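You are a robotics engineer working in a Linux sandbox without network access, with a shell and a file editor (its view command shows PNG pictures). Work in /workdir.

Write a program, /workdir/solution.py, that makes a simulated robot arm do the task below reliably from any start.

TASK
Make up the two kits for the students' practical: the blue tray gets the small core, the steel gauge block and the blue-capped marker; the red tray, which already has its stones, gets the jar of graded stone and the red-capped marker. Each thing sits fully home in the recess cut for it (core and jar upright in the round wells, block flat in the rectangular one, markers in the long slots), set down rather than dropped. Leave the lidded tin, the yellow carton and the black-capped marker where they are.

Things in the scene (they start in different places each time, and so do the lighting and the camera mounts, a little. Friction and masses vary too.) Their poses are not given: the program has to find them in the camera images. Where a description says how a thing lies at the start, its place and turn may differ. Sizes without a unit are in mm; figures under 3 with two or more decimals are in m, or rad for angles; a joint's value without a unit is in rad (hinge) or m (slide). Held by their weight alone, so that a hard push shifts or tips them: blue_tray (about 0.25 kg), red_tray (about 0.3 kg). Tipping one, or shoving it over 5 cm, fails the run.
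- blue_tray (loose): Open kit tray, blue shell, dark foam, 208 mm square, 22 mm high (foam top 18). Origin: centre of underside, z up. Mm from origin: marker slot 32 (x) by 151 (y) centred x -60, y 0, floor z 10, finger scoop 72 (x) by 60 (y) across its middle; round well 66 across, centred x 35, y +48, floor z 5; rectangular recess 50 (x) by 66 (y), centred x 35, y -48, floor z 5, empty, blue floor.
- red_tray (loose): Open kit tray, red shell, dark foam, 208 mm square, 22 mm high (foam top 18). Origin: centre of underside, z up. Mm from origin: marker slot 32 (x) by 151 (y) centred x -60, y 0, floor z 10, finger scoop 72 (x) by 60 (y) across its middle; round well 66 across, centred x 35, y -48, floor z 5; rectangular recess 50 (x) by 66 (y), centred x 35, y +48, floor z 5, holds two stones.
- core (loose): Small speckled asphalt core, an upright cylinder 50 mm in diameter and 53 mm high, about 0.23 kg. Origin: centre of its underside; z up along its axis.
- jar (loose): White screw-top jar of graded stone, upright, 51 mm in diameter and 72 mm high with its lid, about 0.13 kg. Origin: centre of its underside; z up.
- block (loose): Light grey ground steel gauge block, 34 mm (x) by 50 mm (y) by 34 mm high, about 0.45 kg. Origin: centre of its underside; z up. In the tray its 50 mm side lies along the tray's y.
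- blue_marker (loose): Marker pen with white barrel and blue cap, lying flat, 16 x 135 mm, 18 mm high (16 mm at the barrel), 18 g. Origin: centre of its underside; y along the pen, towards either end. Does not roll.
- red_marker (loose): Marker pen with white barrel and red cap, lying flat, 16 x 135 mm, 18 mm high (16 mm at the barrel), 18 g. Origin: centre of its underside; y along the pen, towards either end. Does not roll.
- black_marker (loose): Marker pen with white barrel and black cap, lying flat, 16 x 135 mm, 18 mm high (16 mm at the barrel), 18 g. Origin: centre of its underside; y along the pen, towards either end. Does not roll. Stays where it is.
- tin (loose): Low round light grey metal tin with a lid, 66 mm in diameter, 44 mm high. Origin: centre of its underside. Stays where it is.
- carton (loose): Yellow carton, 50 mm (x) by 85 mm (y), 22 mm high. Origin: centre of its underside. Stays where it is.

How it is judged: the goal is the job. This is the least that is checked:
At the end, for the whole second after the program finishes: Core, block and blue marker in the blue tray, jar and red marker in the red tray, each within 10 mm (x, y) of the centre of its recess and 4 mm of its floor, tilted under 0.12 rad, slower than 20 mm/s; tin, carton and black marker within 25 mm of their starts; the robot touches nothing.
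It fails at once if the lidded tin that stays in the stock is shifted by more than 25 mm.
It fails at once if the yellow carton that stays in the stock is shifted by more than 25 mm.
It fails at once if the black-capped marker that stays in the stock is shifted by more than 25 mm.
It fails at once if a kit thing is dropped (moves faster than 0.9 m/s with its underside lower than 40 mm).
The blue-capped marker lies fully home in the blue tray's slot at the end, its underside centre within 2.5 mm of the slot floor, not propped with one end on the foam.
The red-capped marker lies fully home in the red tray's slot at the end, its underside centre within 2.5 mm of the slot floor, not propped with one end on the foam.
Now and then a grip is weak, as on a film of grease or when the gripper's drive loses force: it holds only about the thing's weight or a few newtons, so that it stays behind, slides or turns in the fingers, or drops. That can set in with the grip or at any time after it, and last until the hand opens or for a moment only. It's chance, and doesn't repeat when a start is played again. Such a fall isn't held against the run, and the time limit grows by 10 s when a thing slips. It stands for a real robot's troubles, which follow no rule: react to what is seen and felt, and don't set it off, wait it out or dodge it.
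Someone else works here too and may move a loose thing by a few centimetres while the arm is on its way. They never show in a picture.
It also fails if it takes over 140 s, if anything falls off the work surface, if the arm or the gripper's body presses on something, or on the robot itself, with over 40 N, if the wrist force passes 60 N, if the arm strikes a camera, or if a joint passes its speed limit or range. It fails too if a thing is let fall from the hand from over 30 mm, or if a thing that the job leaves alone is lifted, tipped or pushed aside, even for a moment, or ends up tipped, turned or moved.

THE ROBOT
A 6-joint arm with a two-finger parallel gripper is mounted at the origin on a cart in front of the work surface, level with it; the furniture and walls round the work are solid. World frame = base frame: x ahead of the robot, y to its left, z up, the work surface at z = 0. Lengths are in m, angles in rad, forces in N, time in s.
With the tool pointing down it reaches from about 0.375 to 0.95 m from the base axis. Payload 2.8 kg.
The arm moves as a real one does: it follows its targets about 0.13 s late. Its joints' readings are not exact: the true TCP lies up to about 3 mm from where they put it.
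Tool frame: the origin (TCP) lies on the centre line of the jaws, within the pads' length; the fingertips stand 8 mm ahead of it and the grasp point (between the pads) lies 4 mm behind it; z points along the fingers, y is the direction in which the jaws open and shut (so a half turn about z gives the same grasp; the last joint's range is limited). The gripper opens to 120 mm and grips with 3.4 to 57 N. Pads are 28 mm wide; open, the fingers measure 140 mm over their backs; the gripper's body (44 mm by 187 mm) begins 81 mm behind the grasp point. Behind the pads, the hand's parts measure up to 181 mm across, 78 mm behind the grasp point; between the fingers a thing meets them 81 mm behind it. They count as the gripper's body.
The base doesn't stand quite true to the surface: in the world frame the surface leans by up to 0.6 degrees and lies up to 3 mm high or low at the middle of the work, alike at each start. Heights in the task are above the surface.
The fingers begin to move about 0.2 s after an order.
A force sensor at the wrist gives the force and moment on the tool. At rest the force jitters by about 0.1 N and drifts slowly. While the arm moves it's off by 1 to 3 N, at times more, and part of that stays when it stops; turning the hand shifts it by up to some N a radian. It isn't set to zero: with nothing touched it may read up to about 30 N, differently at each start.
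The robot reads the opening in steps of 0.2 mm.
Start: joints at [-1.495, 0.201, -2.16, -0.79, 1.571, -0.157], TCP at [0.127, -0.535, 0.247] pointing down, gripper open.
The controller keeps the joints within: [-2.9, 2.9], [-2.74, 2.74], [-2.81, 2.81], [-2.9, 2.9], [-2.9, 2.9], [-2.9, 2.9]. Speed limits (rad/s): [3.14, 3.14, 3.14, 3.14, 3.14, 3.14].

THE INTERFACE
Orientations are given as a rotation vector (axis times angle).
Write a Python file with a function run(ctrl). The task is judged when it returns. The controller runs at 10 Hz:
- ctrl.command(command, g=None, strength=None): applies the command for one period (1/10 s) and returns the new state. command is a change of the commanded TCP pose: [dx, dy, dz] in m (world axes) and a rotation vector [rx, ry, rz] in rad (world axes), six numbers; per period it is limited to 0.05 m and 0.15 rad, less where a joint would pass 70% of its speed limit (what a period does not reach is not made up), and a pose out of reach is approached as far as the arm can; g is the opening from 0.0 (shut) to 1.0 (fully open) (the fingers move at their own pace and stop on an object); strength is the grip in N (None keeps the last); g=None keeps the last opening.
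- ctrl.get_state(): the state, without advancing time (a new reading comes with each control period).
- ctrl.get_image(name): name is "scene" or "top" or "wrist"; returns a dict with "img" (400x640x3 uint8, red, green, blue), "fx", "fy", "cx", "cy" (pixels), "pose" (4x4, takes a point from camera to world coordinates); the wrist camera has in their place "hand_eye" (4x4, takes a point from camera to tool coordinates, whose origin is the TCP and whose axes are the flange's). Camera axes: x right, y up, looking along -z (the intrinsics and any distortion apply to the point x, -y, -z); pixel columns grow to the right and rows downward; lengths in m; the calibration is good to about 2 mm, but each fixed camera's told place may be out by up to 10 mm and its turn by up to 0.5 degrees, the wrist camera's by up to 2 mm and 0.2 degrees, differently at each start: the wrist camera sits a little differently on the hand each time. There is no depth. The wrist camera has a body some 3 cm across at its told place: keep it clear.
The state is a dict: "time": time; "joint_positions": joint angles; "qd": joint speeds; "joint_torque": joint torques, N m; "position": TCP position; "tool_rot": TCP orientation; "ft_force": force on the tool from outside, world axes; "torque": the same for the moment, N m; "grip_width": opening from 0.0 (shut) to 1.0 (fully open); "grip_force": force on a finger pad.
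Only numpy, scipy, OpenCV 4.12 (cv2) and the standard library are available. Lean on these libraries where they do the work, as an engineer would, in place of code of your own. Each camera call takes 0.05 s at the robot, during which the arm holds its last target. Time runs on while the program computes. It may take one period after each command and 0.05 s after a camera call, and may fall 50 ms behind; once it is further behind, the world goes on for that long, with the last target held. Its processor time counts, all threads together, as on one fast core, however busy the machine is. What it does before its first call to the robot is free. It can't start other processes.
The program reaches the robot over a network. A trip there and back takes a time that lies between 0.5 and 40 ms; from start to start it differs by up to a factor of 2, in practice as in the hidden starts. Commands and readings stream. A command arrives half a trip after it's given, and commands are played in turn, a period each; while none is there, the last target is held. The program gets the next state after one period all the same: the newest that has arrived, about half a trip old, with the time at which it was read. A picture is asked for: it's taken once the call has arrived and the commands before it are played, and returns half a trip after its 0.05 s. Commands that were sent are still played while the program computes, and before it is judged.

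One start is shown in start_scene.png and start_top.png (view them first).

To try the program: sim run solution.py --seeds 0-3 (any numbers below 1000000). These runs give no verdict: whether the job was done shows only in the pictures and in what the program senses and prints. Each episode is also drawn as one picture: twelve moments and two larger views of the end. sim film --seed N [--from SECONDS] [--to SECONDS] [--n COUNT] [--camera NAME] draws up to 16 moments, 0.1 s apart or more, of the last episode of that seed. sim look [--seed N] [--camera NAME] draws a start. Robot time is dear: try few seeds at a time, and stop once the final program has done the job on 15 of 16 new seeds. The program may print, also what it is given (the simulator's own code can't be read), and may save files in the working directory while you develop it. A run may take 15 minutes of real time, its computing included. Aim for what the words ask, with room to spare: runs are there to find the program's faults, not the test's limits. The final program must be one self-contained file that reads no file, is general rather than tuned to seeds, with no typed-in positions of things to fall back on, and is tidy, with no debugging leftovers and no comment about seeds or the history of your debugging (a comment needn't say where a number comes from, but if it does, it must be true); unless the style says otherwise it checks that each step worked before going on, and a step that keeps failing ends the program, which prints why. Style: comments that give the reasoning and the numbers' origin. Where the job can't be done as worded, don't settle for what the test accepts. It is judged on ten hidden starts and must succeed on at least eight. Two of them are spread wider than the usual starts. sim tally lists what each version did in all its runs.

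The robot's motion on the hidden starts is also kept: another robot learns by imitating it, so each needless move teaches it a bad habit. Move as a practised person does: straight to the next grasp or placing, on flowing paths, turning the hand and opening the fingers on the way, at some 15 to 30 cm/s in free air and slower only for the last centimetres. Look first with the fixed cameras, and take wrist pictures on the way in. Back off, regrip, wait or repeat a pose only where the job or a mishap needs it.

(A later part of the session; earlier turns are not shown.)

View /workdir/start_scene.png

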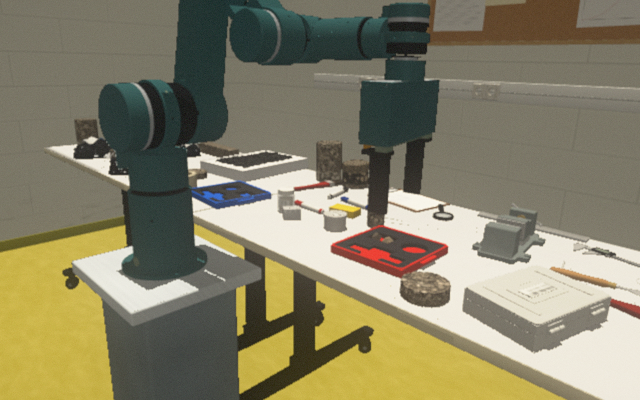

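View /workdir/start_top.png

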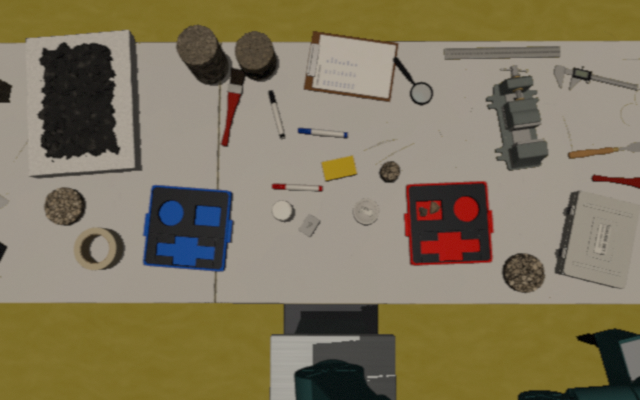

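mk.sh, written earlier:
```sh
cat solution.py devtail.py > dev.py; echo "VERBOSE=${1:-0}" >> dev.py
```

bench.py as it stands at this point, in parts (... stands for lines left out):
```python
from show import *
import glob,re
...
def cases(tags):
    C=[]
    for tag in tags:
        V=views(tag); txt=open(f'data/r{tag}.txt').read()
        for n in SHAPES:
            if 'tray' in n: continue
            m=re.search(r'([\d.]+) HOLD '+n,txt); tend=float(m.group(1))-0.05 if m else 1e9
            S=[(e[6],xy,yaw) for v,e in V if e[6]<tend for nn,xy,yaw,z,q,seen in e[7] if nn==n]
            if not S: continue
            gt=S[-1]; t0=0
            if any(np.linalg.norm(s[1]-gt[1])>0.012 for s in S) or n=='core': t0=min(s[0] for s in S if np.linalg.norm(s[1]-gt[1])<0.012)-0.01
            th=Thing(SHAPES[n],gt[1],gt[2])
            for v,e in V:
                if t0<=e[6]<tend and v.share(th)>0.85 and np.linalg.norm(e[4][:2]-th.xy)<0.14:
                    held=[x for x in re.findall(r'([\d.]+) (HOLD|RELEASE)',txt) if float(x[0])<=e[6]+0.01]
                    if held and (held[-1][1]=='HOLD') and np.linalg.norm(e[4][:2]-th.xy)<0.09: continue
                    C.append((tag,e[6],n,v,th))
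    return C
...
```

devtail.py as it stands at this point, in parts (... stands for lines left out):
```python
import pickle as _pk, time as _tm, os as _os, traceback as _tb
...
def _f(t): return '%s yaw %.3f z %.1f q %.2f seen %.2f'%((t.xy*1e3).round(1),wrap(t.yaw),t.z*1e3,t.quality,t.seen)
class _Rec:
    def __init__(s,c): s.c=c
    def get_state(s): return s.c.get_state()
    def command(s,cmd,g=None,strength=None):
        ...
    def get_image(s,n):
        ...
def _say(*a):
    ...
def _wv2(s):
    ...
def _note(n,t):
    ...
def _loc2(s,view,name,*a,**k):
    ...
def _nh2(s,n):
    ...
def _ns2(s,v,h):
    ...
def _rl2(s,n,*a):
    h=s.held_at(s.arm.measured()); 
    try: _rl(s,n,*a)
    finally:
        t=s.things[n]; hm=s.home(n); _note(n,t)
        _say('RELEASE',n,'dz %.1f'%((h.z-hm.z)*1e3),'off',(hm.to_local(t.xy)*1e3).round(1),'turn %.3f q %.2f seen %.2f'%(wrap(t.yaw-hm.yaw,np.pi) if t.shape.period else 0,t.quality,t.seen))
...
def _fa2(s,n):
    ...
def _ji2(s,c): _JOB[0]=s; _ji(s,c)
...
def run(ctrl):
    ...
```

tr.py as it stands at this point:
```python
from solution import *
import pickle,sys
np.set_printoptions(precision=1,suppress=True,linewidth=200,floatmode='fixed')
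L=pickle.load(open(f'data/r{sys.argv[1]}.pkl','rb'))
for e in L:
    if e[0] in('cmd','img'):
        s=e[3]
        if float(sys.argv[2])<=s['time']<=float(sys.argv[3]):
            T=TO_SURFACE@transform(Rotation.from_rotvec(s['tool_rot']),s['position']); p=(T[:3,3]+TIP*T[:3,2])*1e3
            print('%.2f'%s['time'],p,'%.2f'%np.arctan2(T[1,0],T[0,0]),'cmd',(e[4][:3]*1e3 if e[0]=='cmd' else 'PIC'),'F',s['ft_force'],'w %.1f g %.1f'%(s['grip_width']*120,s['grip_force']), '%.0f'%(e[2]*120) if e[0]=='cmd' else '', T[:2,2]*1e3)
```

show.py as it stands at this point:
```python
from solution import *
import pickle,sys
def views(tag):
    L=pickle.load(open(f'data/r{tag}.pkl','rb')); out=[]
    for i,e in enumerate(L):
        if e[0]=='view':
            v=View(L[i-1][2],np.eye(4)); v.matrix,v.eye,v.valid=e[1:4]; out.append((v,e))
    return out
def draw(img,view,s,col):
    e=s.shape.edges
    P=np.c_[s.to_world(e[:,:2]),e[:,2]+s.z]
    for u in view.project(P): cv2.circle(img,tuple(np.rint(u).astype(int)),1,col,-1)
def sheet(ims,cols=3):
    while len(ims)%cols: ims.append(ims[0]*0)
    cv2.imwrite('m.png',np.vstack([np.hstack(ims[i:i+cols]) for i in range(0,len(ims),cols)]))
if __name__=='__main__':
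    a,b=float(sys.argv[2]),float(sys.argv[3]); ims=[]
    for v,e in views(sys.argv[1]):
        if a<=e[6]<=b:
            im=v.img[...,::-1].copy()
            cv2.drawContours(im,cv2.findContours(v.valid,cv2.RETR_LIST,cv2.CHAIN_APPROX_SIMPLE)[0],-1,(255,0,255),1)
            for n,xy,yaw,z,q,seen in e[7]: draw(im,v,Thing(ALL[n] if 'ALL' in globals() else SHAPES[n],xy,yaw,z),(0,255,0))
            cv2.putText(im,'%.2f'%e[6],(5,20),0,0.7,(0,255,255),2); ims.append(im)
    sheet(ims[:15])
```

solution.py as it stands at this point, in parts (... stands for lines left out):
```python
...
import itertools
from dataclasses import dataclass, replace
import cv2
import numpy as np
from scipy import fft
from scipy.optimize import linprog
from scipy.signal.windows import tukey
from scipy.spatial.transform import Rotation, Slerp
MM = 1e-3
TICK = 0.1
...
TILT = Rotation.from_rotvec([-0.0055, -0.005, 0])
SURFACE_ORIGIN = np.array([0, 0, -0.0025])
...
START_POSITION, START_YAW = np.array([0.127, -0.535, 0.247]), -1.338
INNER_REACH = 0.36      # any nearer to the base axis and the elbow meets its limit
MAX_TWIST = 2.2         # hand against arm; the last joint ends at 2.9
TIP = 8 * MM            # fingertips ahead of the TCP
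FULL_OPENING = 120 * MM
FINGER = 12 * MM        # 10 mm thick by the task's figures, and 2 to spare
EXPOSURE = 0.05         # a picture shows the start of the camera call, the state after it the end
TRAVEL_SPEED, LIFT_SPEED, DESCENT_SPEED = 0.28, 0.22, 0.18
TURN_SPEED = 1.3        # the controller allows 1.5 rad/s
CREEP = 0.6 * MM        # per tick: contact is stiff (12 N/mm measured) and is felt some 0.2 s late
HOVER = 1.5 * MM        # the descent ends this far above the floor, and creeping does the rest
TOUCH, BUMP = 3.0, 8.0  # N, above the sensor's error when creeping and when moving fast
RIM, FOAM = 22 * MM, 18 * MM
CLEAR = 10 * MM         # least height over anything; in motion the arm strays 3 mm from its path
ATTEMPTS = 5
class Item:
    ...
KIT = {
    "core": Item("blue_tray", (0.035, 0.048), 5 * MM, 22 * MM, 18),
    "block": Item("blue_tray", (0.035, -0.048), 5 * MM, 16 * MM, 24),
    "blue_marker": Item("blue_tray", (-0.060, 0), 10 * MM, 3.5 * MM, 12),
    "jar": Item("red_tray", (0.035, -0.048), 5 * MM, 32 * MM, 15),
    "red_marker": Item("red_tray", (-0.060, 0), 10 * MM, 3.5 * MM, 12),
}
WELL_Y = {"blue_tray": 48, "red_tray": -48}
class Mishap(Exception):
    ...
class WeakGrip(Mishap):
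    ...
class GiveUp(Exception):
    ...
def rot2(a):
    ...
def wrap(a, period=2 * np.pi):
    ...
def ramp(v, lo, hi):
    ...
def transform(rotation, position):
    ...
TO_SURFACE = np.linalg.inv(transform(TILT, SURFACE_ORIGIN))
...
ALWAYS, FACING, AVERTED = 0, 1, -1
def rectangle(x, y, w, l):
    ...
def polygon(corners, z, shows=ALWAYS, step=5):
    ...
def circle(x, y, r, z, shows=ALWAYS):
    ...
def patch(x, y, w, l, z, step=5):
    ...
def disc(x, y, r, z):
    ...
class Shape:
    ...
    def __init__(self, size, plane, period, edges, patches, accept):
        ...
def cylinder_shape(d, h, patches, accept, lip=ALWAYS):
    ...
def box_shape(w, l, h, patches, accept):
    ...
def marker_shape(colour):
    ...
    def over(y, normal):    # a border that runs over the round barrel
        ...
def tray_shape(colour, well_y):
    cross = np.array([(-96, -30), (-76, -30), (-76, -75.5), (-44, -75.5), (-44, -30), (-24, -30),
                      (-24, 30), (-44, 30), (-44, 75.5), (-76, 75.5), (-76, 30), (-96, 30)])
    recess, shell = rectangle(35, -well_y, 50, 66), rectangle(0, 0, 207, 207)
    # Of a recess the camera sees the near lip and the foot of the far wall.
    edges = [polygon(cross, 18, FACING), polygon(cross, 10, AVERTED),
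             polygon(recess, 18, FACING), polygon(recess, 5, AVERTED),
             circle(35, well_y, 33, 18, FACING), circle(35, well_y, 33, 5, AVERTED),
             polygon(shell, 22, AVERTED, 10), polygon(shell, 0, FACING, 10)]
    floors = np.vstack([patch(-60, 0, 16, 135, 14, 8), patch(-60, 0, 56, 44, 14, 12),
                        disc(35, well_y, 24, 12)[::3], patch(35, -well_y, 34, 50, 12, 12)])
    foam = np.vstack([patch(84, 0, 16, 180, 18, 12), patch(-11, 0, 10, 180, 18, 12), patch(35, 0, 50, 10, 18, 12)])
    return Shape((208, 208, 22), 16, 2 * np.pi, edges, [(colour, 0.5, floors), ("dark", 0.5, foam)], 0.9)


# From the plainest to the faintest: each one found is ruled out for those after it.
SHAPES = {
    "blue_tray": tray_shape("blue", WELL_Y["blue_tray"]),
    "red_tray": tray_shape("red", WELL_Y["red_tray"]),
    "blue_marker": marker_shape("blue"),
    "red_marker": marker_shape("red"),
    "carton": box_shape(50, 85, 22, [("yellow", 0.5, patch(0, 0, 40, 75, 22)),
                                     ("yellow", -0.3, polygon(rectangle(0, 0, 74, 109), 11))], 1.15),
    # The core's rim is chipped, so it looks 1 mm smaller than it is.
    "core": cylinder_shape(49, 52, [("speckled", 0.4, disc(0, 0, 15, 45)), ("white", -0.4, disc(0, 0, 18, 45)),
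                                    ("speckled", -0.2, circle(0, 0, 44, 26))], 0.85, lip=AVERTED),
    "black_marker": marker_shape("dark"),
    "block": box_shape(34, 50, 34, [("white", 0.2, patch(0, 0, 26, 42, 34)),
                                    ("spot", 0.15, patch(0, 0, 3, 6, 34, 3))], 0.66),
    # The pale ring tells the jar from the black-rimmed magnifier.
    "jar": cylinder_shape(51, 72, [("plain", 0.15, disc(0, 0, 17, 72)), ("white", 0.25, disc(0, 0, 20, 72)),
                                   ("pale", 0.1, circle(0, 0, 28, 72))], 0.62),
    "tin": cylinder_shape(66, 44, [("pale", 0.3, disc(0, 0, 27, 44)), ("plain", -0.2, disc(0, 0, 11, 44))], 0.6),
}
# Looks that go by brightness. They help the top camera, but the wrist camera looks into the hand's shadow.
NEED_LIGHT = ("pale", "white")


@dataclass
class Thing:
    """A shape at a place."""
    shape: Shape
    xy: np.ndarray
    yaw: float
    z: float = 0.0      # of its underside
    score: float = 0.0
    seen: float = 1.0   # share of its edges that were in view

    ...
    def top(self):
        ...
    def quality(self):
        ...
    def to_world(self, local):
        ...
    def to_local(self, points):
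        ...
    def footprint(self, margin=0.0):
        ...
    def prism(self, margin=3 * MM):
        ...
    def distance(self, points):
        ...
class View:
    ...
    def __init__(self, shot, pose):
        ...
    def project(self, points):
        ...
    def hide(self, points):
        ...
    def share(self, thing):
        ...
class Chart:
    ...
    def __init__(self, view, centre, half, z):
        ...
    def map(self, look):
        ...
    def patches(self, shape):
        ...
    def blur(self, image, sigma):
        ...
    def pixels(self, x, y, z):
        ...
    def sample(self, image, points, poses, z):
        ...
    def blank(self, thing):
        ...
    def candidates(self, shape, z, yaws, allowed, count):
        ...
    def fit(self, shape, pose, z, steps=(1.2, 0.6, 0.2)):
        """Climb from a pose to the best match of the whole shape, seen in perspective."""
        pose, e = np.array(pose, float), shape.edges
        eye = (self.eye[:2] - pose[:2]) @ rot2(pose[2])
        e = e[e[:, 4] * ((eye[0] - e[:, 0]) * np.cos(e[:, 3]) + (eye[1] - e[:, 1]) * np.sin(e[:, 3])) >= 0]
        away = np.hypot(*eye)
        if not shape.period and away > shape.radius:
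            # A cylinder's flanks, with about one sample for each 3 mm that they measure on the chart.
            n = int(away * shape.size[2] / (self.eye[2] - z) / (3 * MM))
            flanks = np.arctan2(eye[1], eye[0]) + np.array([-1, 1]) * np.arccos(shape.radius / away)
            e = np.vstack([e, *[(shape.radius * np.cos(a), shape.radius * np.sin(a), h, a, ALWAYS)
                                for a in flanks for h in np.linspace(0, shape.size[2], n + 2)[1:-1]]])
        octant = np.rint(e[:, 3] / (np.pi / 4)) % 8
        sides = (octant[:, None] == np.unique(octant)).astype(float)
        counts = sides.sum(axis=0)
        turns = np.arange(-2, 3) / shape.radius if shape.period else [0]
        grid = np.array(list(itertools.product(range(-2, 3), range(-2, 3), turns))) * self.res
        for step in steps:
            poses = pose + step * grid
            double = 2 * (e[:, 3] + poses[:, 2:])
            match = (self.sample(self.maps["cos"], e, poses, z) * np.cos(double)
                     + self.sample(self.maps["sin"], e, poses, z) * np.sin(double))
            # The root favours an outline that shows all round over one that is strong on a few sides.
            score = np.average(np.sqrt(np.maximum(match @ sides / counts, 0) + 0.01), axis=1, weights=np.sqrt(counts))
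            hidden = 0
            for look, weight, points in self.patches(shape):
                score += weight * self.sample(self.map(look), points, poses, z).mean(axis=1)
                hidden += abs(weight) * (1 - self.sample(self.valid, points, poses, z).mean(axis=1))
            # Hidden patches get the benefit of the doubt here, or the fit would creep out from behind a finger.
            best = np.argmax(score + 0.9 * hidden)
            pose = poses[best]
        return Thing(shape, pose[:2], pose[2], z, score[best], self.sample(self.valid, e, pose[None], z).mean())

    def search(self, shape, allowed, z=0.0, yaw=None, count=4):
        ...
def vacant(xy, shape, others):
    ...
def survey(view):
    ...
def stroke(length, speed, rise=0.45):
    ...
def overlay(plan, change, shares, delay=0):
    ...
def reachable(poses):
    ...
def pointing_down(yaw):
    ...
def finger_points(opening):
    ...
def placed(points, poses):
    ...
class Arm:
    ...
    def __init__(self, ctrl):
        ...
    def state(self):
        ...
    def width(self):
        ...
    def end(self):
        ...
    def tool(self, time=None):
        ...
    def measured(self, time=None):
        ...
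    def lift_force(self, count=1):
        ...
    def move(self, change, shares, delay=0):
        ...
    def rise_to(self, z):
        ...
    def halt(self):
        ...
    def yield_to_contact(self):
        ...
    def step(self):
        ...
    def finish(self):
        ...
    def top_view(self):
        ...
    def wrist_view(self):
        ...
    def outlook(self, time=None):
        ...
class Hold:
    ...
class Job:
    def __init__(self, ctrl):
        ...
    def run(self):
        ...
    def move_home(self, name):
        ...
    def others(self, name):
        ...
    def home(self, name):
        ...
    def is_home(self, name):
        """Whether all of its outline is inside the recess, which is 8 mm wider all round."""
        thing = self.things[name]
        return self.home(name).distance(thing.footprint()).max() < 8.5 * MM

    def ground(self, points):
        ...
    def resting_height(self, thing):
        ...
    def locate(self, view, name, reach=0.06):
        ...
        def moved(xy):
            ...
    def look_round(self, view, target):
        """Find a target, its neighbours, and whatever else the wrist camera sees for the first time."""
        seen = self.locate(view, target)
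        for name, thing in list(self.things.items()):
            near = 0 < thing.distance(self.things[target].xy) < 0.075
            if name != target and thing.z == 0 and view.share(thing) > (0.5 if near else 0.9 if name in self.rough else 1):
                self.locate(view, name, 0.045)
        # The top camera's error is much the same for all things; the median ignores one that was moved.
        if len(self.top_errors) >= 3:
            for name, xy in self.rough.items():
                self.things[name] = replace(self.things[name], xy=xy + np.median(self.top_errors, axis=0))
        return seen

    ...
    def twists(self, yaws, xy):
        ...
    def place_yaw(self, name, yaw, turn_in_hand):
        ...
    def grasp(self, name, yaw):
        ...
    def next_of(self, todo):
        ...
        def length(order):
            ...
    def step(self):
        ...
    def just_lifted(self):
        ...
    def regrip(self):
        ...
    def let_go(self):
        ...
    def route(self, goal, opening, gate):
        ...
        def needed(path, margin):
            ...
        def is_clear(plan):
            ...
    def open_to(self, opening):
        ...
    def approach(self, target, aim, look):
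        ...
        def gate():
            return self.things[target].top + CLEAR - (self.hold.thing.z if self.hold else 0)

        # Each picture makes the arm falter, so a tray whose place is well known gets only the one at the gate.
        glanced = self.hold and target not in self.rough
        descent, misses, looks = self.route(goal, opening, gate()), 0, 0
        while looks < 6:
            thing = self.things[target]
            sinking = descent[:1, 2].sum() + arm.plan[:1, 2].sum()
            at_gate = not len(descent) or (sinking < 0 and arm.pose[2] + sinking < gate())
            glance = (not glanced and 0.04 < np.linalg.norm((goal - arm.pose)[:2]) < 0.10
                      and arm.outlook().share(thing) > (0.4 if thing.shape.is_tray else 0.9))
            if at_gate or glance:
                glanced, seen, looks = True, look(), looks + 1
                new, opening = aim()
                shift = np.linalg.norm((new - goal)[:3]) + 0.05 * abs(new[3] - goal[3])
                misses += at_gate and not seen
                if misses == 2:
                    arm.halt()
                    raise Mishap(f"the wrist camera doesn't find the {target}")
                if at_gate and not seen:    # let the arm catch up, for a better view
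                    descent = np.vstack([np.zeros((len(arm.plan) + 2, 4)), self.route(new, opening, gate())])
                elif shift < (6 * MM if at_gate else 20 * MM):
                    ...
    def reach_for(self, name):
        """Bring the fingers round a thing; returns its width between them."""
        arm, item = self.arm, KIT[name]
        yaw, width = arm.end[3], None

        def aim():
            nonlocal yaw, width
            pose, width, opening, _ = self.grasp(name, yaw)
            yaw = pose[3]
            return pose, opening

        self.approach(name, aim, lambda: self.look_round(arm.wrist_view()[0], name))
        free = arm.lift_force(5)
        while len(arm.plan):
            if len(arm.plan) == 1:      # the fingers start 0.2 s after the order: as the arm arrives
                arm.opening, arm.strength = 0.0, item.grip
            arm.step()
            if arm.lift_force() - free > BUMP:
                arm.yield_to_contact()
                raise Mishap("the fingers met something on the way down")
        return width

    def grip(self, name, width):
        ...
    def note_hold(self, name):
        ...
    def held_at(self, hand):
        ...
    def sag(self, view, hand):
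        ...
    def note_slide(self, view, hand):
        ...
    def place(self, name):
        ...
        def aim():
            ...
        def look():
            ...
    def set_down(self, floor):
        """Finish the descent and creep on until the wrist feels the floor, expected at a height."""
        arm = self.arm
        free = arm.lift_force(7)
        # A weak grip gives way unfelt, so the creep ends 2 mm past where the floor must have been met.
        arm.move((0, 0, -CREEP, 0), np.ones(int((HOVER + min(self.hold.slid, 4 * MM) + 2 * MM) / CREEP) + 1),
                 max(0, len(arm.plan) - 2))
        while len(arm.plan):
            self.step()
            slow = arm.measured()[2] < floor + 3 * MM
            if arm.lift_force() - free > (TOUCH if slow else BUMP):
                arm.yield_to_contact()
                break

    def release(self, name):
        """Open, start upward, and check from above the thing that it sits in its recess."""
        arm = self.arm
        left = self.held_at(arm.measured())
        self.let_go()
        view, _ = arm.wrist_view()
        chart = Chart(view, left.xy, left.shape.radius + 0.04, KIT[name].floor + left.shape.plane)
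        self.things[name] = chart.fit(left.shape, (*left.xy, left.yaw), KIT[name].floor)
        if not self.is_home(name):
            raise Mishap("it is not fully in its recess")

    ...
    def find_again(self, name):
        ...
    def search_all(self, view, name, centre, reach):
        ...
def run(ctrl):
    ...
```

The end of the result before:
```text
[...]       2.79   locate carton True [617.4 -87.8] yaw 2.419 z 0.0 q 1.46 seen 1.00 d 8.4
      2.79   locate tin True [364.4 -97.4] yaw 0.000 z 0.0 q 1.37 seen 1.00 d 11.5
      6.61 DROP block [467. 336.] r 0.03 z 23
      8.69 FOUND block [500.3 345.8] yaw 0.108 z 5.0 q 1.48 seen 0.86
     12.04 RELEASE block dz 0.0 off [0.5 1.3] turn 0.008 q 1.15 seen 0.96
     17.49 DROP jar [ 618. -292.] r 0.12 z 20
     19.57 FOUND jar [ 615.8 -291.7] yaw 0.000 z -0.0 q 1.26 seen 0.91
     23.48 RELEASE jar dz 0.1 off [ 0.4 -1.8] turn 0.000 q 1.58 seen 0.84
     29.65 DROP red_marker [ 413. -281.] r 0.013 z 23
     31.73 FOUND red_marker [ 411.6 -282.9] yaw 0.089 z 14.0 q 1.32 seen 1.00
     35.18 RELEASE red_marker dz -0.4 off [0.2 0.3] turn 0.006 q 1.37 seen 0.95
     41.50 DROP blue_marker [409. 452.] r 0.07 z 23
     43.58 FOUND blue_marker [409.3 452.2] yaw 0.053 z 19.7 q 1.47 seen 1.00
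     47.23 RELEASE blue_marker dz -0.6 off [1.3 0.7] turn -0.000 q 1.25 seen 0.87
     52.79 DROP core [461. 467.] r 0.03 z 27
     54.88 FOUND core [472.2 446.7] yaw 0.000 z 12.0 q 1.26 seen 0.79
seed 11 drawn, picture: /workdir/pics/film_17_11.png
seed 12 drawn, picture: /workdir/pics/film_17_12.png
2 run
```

```bash
cd /workdir; cat > sf.py <<'E'
from show import *
import re
ims=[]
for tag in sys.argv[1:]:
    V=views(tag)
    for t in re.findall(r'([\d.]+) FOUND',open(f'data/r{tag}.txt').read()):
        v,e=min(V,key=lambda x:abs(x[1][6]-float(t))); im=v.img[...,::-1].copy()
        n,xy,yaw,z,q,seen=e[7][-1]; draw(im,v,Thing(SHAPES[n],xy,yaw,z),(0,255,0))
        cv2.putText(im,'%s %.2f z %.0f'%(n,e[6],z*1e3),(5,20),0,0.7,(0,255,255),2); ims.append(im)
sheet(ims)
E
python3 sf.py 219953053 219944126; python3 -c "
import cv2,numpy as np
cv2.imwrite('m0.png',np.vstack([cv2.imread(f'pics/film_17_{s}.png')[675:] for s in (11,12)]))"
```

View /workdir/m.png

View /workdir/m0.png

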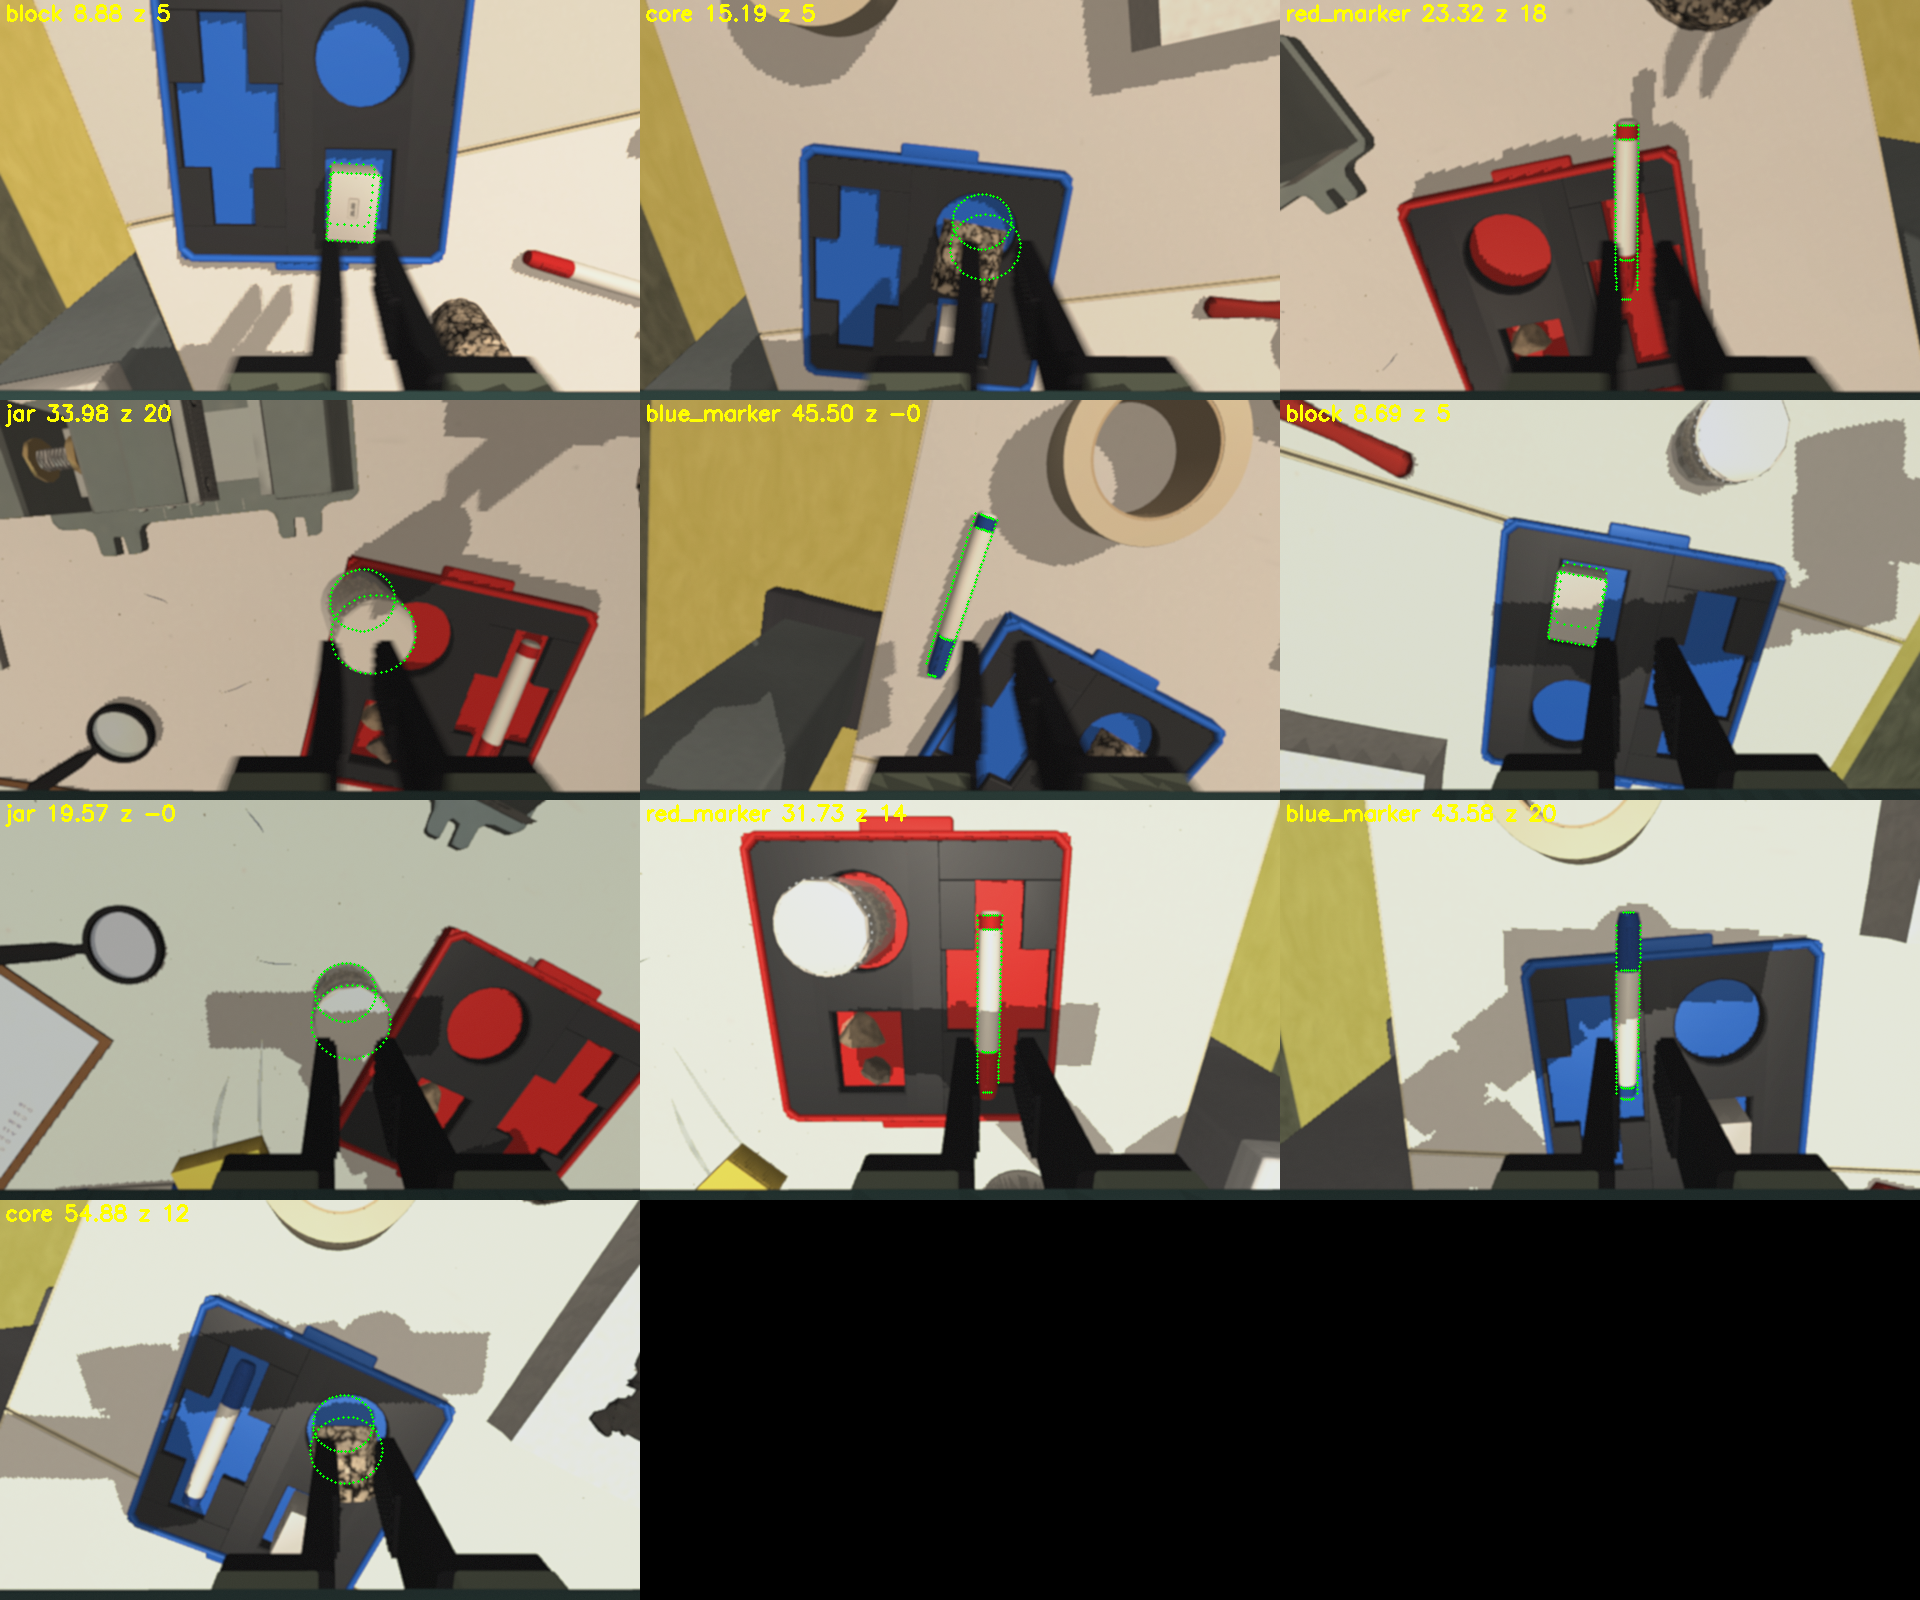

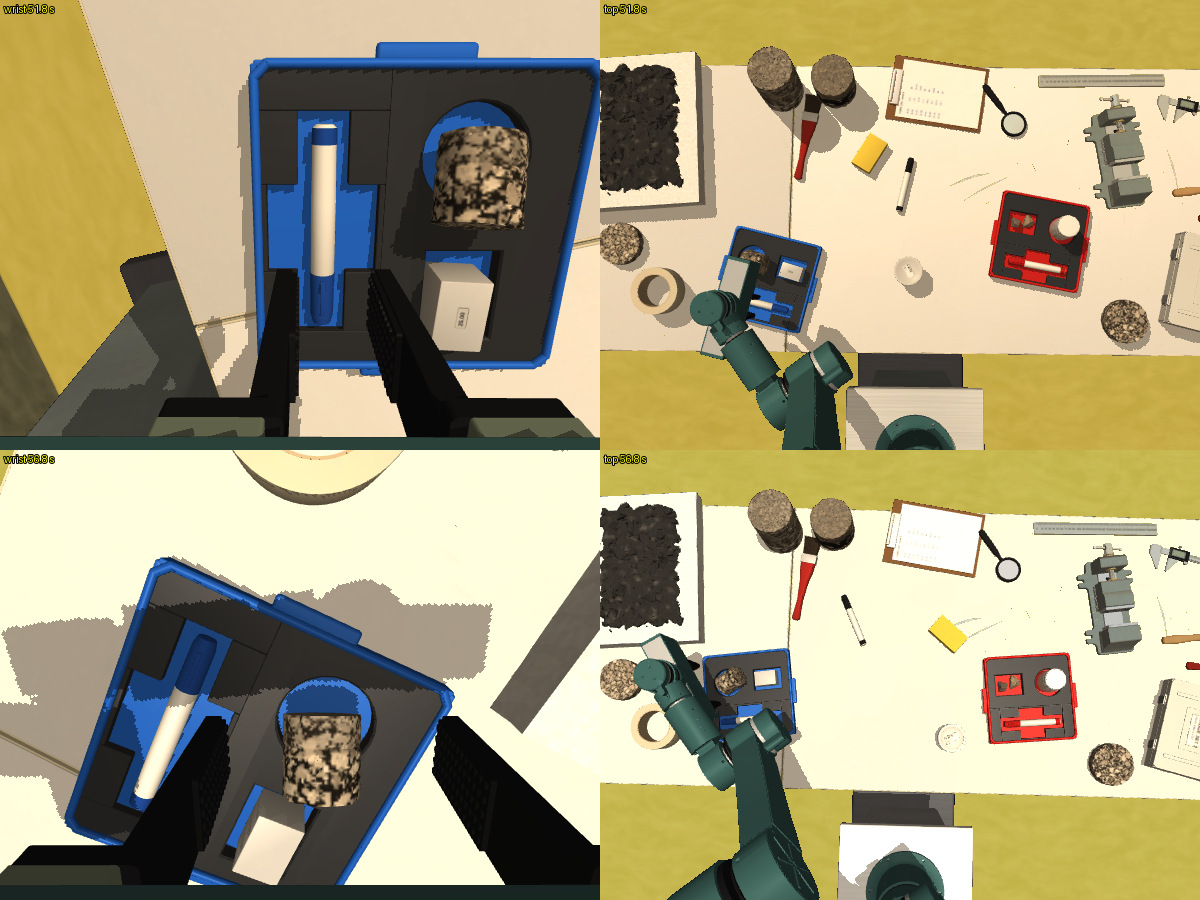

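```bash
cd /workdir; cat > t6.py <<'E'
from show import *
import re,glob,copy
def bare(sh):
    s=copy.copy(sh); s.patches=[]; return s
for g in sorted(glob.glob('data/r*.txt'))[3:]:
    tag=g[6:-4]; txt=open(g).read(); V=views(tag)
    for n in ('core','jar','block'):
        m=re.findall(r'([\d.]+) (?:RELEASE|FOUND) '+n,txt)
        if not m: continue
        t0=float(m[-1]); r=[]
        for v,e in V:
            if e[6]<t0-0.02: continue
            xy,yaw,z=e[5][n] if e[6]>t0+0.02 else e[7][-1][1:4]; th=Thing(SHAPES[n],xy,yaw,z)
            if v.share(th)<0.6: continue
            c=Chart(v,xy,0.08,z+th.shape.plane); t=c.fit(th.shape,(*xy,yaw),z); b=c.fit(bare(th.shape),(*t.xy,t.yaw),z,steps=(0.2,))
            r.append('%.2f/%.2f%s'%(b.score,t.seen,'' if n!='block' else '/%.2f'%(t.score-b.score)))
        print(tag,n,'FAULT' if 'DROP' in txt else '',*r)
E
python3 t6.py | sort -k2,2; grep -c "" solution.py; grep -n "^def \|^class \|    def " solution.py
```

```text
219167620 block  0.82/0.92/0.15 0.87/1.00/0.14
219168182 block  0.84/0.90/0.15 0.73/0.78/0.15 0.73/0.72/0.15
219168477 block  0.82/0.88/0.15 0.91/1.00/0.15
219194316 block  0.87/0.98/0.15 0.68/0.70/0.14 0.93/1.00/0.15 0.92/1.00/0.14
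219803642 block  0.90/1.00/0.15 0.92/1.00/0.15 0.91/1.00/0.14
219822600 block  0.89/0.97/0.15
219829473 block  0.83/0.87/-0.08 0.93/1.00/0.15
219834517 block  0.85/0.92/0.14 0.91/1.00/0.10 0.90/1.00/0.14
219944126 block FAULT 0.88/0.96/-0.14 0.80/0.82/-0.05
219953053 block FAULT 0.90/1.00/0.15
219167620 core  0.59/0.93 0.69/1.00
219168182 core  0.68/0.94 0.70/1.00 0.69/1.00 0.61/0.92 0.66/0.95
219168477 core  0.60/0.91 0.68/1.00
219194316 core  0.67/0.93 0.73/0.93
219803642 core  0.65/0.94 0.60/0.76 0.59/0.84
219822600 core  0.65/0.93 0.64/0.88 0.70/1.00 0.66/0.90
219829473 core  0.64/0.92
219834517 core  0.67/0.93 0.68/0.99 0.72/1.00 0.63/0.87 0.68/0.91
219944126 core FAULT 0.48/0.79
219953053 core FAULT 0.47/0.83 0.42/1.00 0.37/1.00
219167620 jar  0.62/0.86
219168182 jar  0.74/0.87
219168477 jar  0.60/0.87 0.84/0.99
219194316 jar  0.68/0.87
219803642 jar  0.71/0.81 0.66/0.85
219822600 jar  0.67/0.90
219829473 jar  0.70/0.87 0.85/1.00
219834517 jar  0.72/0.91
219944126 jar FAULT 0.74/0.84 0.86/1.00 0.83/1.00 0.66/0.86 0.77/1.00 0.61/0.80
219953053 jar FAULT 0.73/0.87
1064
45:class Item:
63:class Mishap(Exception):
67:class WeakGrip(Mishap):
71:class GiveUp(Exception):
75:def rot2(a):
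79:def wrap(a, period=2 * np.pi):
83:def ramp(v, lo, hi):
87:def transform(rotation, position):
101:def rectangle(x, y, w, l):
105:def polygon(corners, z, shows=ALWAYS, step=5):
115:def circle(x, y, r, z, shows=ALWAYS):
119:def patch(x, y, w, l, z, step=5):
125:def disc(x, y, r, z):
130:class Shape:
133:    def __init__(self, size, plane, period, edges, patches, accept):
145:def cylinder_shape(d, h, patches, accept, lip=ALWAYS):
150:def box_shape(w, l, h, patches, accept):
155:def marker_shape(colour):
157:    def over(y, normal):    # a border that runs over the round barrel
169:def tray_shape(colour, well_y):
208:class Thing:
218:    def top(self):
222:    def quality(self):
226:    def to_world(self, local):
229:    def to_local(self, points):
232:    def footprint(self, margin=0.0):
238:    def prism(self, margin=3 * MM):
241:    def distance(self, points):
251:class View:
254:    def __init__(self, shot, pose):
264:    def project(self, points):
268:    def hide(self, points):
272:    def share(self, thing):
279:class Chart:
282:    def __init__(self, view, centre, half, z):
304:    def map(self, look):
333:    def patches(self, shape):
336:    def blur(self, image, sigma):
339:    def pixels(self, x, y, z):
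345:    def sample(self, image, points, poses, z):
352:    def blank(self, thing):
358:    def candidates(self, shape, z, yaws, allowed, count):
385:    def fit(self, shape, pose, z, steps=(1.2, 0.6, 0.2)):
418:    def search(self, shape, allowed, z=0.0, yaw=None, count=4):
429:def vacant(xy, shape, others):
437:def survey(view):
458:def stroke(length, speed, rise=0.45):
467:def overlay(plan, change, shares, delay=0):
475:def reachable(poses):
482:def pointing_down(yaw):
486:def finger_points(opening):
492:def placed(points, poses):
499:class Arm:
502:    def __init__(self, ctrl):
512:    def state(self):
516:    def width(self):
520:    def end(self):
523:    def tool(self, time=None):
530:    def measured(self, time=None):
534:    def lift_force(self, count=1):
537:    def move(self, change, shares, delay=0):
540:    def rise_to(self, z):
543:    def halt(self):
546:    def yield_to_contact(self):
551:    def step(self):
559:    def finish(self):
563:    def top_view(self):
568:    def wrist_view(self):
575:    def outlook(self, time=None):
591:class Hold:
599:class Job:
600:    def __init__(self, ctrl):
607:    def run(self):
617:    def move_home(self, name):
635:    def others(self, name):
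639:    def home(self, name):
645:    def is_home(self, name):
650:    def ground(self, points):
661:    def resting_height(self, thing):
667:    def locate(self, view, name, reach=0.06):
674:        def moved(xy):
698:    def look_round(self, view, target):
712:    def twists(self, yaws, xy):
718:    def place_yaw(self, name, yaw, turn_in_hand):
724:    def grasp(self, name, yaw):
752:    def next_of(self, todo):
757:        def length(order):
764:    def step(self):
777:    def just_lifted(self):
781:    def regrip(self):
791:    def let_go(self):
799:    def route(self, goal, opening, gate):
811:        def needed(path, margin):
816:        def is_clear(plan):
841:    def open_to(self, opening):
848:    def approach(self, target, aim, look):
857:        def gate():
898:    def reach_for(self, name):
903:        def aim():
920:    def grip(self, name, width):
933:    def note_hold(self, name):
950:    def held_at(self, hand):
954:    def sag(self, view, hand):
965:    def note_slide(self, view, hand):
972:    def place(self, name):
976:        def aim():
982:        def look():
992:    def set_down(self, floor):
1006:    def release(self, name):
1018:    def find_again(self, name):
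1042:    def search_all(self, view, name, centre, reach):
1059:def run(ctrl):
```

```bash
cd /workdir; python3 - <<'E'
s=open('solution.py').read()
def rep(a,b):
    global s
    assert a in s,a
    s=s.replace(a,b)
rep("    score: float = 0.0\n","    score: float = 0.0\n    outline: float = 0.0    # the part of the score that comes from its edges, 1 at best\n")
rep('''            score = np.average(np.sqrt(np.maximum(match @ sides / counts, 0) + 0.01), axis=1, weights=np.sqrt(counts))
            hidden = 0
''','''            outline = np.average(np.sqrt(np.maximum(match @ sides / counts, 0) + 0.01), axis=1, weights=np.sqrt(counts))
            score, hidden = outline.copy(), 0
''')
rep("        return Thing(shape, pose[:2], pose[2], z, score[best], self.sample(self.valid, e, pose[None], z).mean())","        seen = self.sample(self.valid, e, pose[None], z).mean()\n        return Thing(shape, pose[:2], pose[2], z, score[best], outline[best], seen)")
rep('''        """Whether all of its outline is inside the recess, which is 8 mm wider all round."""
        thing = self.things[name]
        return self.home(name).distance(thing.footprint()).max() < 8.5 * MM
''','''        """Whether it stands well inside its recess, which is 8 mm wider than it all round."""
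        thing = self.things[name]
        # In wrist pictures the outlines of standing things scored 0.59 and more, of toppled ones 0.48 and less.
        return thing.outline > 0.53 and self.home(name).distance(thing.footprint()).max() < 6.5 * MM
''')
rep('''            while len(arm.plan):
                self.open_to(last.shape.size[0] + 40 * MM)
                arm.step()
            arm.step()
''','''            for _ in range(max(len(arm.plan) + 1, 5)):     # the fingers need 0.5 s to clear the view
                self.open_to(last.shape.size[0] + 50 * MM)
                arm.step()
''')
rep("it is not fully in its recess","it doesn't stand fully in its recess")
open('solution.py','w').write(s)
s=open('devtail.py').read()
s=s.replace("'turn %.3f q %.2f seen %.2f'%(","'turn %.3f outline %.2f seen %.2f'%(").replace("else 0,t.quality,t.seen))","else 0,t.outline,t.seen))")
open('devtail.py','w').write(s)
E
cat > pl.py <<'E'
from solution import *
import pickle,sys
L=pickle.load(open(f'data/r{sys.argv[1]}.pkl','rb'))
S=[e[3] for e in L if e[0] in('cmd','img')]; t=np.array([s['time'] for s in S]); P=np.array([s['position'] for s in S]); k=np.r_[True,np.diff(t)>0.01]; t,P=t[k],P[k]; S=[s for s,q in zip(S,k) if q]
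v=np.r_[0,np.linalg.norm(np.diff(P,axis=0),axis=1)/np.diff(t)]; w=np.array([s['grip_width'] for s in S]); j6=np.array([s['joint_positions'][5] for s in S])
im=np.full((1100,1900,3),255,np.uint8)
def line(x,y,c): cv2.polylines(im,[np.c_[x,y].astype(np.int32)],False,c,1,cv2.LINE_AA)
X=t/t[-1]*1880+10
for g in (0,.1,.2,.3): line([0,1900],[300-g*800]*2,(220,220,220)); line([0,1900],[600-g*1000]*2,(220,220,220))
line(X,300-v*800,(0,0,200)); line(X,600-P[:,2]*1000,(200,0,0)); line(X,600-w*120,(0,150,0)); line(X,420-j6*40,(150,150,150))
for e in L:
    if e[0]=='img': x=e[3]['time']/t[-1]*1880+10; line([x,x],[305,320],(0,0,0))
line(450-P[:,1]*800,1300-P[:,0]*900,(0,0,0)); line(1400-P[:,1]*1100,1080-P[:,2]*1600,(0,0,0))
cv2.imwrite('m.png',im)
E
python3 pl.py 219803642
```

View /workdir/m.png

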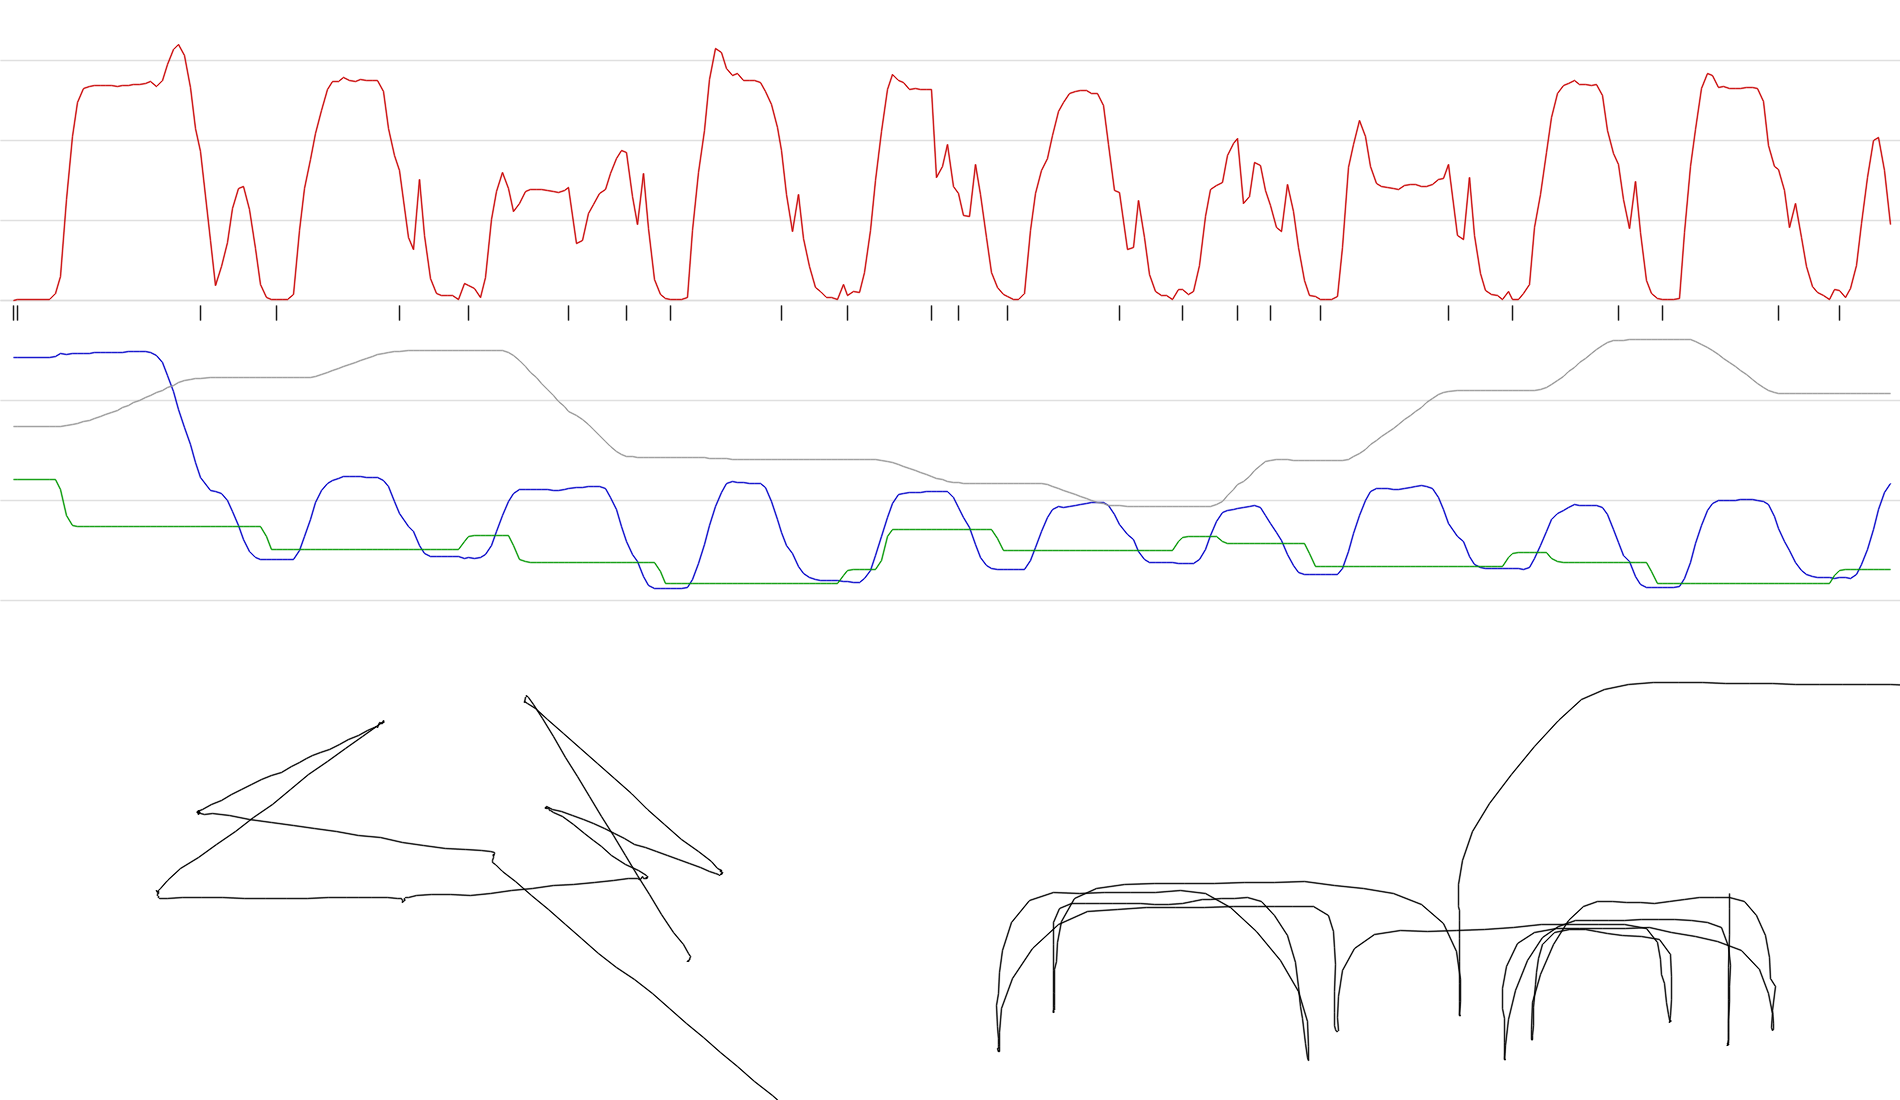

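```bash
cd /workdir; python3 - <<'E'
import pickle,numpy as np
for tag,t in (('218939048',3.2),('219194316',2.4),('219834517',2.9),('219829473',3.0)):
    L=pickle.load(open(f'data/r{tag}.pkl','rb')); c=[e for e in L if e[0]=='view'][0][5]['core'][0]
    s=min((e[3] for e in L if e[0]=='cmd'),key=lambda s:abs(s['time']-t)); d=s['position']-np.r_[c,0]; print(np.linalg.norm(d).round(3),np.linalg.norm(d[:2]).round(3))
s=open('solution.py').read()
def rep(a,b):
    global s
    assert a in s,a
    s=s.replace(a,b)
rep('''            glance = (not glanced and 0.04 < np.linalg.norm((goal - arm.pose)[:2]) < 0.10
                      and arm.outlook().share(thing) > (0.4 if thing.shape.is_tray else 0.9))
''','''            # The first picture is worth taking with the target hidden: other things show the top camera's error.
            glance = (not glanced and 0.04 < np.linalg.norm((goal - arm.pose)[:2]) < 0.10
                      and (not self.top_errors or arm.outlook().share(thing) > (0.4 if thing.shape.is_tray else 0.9)))
''')
rep("(6 * MM if at_gate","(7 * MM if at_gate")
rep('''        if len(self.top_errors) >= 3:
            for name, xy in self.rough.items():
                self.things[name] = replace(self.things[name], xy=xy + np.median(self.top_errors, axis=0))
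''','''        if len(self.top_errors) >= 2:
            error = np.median([*self.top_errors, (0, 0)] if len(self.top_errors) == 2 else self.top_errors, axis=0)
            for name, xy in self.rough.items():
                self.things[name] = replace(self.things[name], xy=xy + error)
''')
open('solution.py','w').write(s)
E
sh mk.sh 0; sim run dev.py --seeds 19,55,58,94 | grep -v "is home"
```

```text
0.213 0.119
0.315 0.194
0.17 0.062
0.206 0.153
seed 19: ran (33.19 s, 0.62 s of it while the program computed)
  peaks (forces smoothed over 0.04 s; joint_speed as a share of its limit): {'wrist_N': 10.46, 'joint_speed': 0.39}
  printed:
    log 220172991
      2.99   locate core False  d 0.0
      2.99   locate blue_marker True [552.  -47.6] yaw 2.254 z 0.0 q 1.62 seen 1.00 d 10.0
      2.99   locate red_marker True [604.8  76.3] yaw -1.245 z 0.0 q 1.61 seen 1.00 d 11.2
      2.99   locate tin True [599.7 -98.3] yaw 0.000 z 0.0 q 1.38 seen 1.00 d 14.3
      7.43 RELEASE core dz 0.1 off [ 2.1 -0. ] turn 0.000 outline 0.70 seen 0.96
      9.68   locate jar True [550.1 189.1] yaw 0.000 z 0.0 q 1.27 seen 1.00 d 6.8
     14.02 RELEASE red_marker dz 0.1 off [1.9 1.8] turn -0.007 outline 0.81 seen 0.91
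     19.40 RELEASE jar dz 0.0 off [1.1 2.9] turn 0.000 outline 0.71 seen 0.85
     24.48 SLIDE block 4.5 grip 24.0
     25.38 RELEASE block dz 1.3 off [ 1.5 -1.8] turn -0.005 outline 0.91 seen 1.00
     30.95 RELEASE blue_marker dz 0.1 off [ 1.8 -0.1] turn -0.001 outline 0.85 seen 0.95
seed 55: ran (33.33 s, 0.62 s of it while the program computed)
  peaks (forces smoothed over 0.04 s; joint_speed as a share of its limit): {'wrist_N': 8.38, 'joint_speed': 0.47}; upsets: ['core was moved 21 mm at 3.3 s']
  printed:
    log 220166922
      2.95   locate jar False  d 0.0
      2.95   locate red_marker True [581.4 132.7] yaw 0.044 z 0.0 q 1.56 seen 1.00 d 15.9
      2.95   locate carton True [635.8  -7.9] yaw 2.423 z 0.0 q 1.47 seen 1.00 d 16.1
      2.95   locate core True [516.6 -89.5] yaw 0.000 z 0.0 q 1.66 seen 1.00 d 15.0
      2.95   locate black_marker True [ 633.1 -120.4] yaw -1.399 z 0.0 q 1.56 seen 1.00 d 14.8
      2.95   locate block True [493.1 115.9] yaw 2.611 z 0.0 q 1.56 seen 0.98 d 12.5
      2.95   locate tin True [665.1 126.8] yaw 0.000 z 0.0 q 1.25 seen 0.91 d 22.9
      3.61   locate jar True [425.   45.5] yaw 0.000 z 0.0 q 1.27 seen 1.00 d 7.0
      7.90 RELEASE jar dz 0.0 off [ 3.1 -0.2] turn 0.000 outline 0.68 seen 0.84
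     13.09 RELEASE red_marker dz 0.1 off [1.  0.1] turn 0.003 outline 0.85 seen 0.95
     19.38 RELEASE block dz 0.1 off [ 0.9 -0. ] turn 0.013 outline 0.89 seen 0.97
     20.56   locate core True [523.4 -68.1] yaw 0.000 z 0.0 q 1.43 seen 1.00 d 22.5
     24.68 RELEASE core dz 0.0 off [ 1.  -0.3] turn 0.000 outline 0.69 seen 0.93
     31.11 RELEASE blue_marker dz 0.2 off [ 1.5 -0.8] turn 0.008 outline 0.78 seen 0.91
seed 58: ran (34.09 s, 0.74 s of it while the program computed)
  peaks (forces smoothed over 0.04 s; joint_speed as a share of its limit): {'wrist_N': 8.0, 'joint_speed': 0.33}; upsets: ['core was moved 17 mm at 3.0 s']
  printed:
    log 220164228
      2.63   locate jar False  d 0.0
      2.63   locate carton True [337.5 -69.1] yaw 1.522 z 0.0 q 1.42 seen 1.00 d 6.3
      2.63   locate tin True [ 392.3 -163.3] yaw 0.000 z 0.0 q 1.42 seen 1.00 d 7.4
      7.23 RELEASE jar dz 0.1 off [ 1.7 -2.9] turn 0.000 outline 0.72 seen 0.81
      9.42   locate core True [615.6 -61. ] yaw 0.000 z 0.0 q 1.43 seen 1.00 d 17.7
     13.37 RELEASE red_marker dz 0.2 off [-0.4 -2. ] turn -0.003 outline 0.78 seen 0.92
     20.12 RELEASE core dz 0.1 off [2.  1.5] turn 0.000 outline 0.66 seen 0.96
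     25.65 RELEASE block dz 0.1 off [ 1.3 -0.6] turn 0.007 outline 0.89 seen 0.97
     31.87 RELEASE blue_marker dz 0.1 off [2.8 1. ] turn -0.001 outline 0.79 seen 0.91
seed 94: ran (33.63 s, 0.47 s of it while the program computed)
  peaks (forces smoothed over 0.04 s; joint_speed as a share of its limit): {'wrist_N': 11.37, 'joint_speed': 0.4}; upsets: ['core was moved 22 mm at 3.4 s']
  printed:
    log 220178953
      7.70 RELEASE jar dz -0.0 off [2.2 2.7] turn 0.000 outline 0.70 seen 0.85
     14.18 RELEASE block dz 0.2 off [ 0.2 -2. ] turn -0.010 outline 0.90 seen 0.99
     15.97   locate core True [658.  -62.6] yaw 0.000 z 0.0 q 1.43 seen 1.00 d 20.6
     19.62 RELEASE blue_marker dz 0.1 off [ 1.3 -1.5] turn 0.009 outline 0.78 seen 0.91
     24.97 RELEASE core dz 0.1 off [ 0.9 -1. ] turn 0.000 outline 0.65 seen 0.93
     31.40 RELEASE red_marker dz 0.1 off [1.9 1.4] turn -0.008 outline 0.82 seen 0.95
seed 19 drawn, picture: /workdir/pics/film_21_19.png
seed 55 drawn, picture: /workdir/pics/film_21_55.png
seed 58 drawn, picture: /workdir/pics/film_21_58.png
seed 94 drawn, picture: /workdir/pics/film_21_94.png
4 run
```

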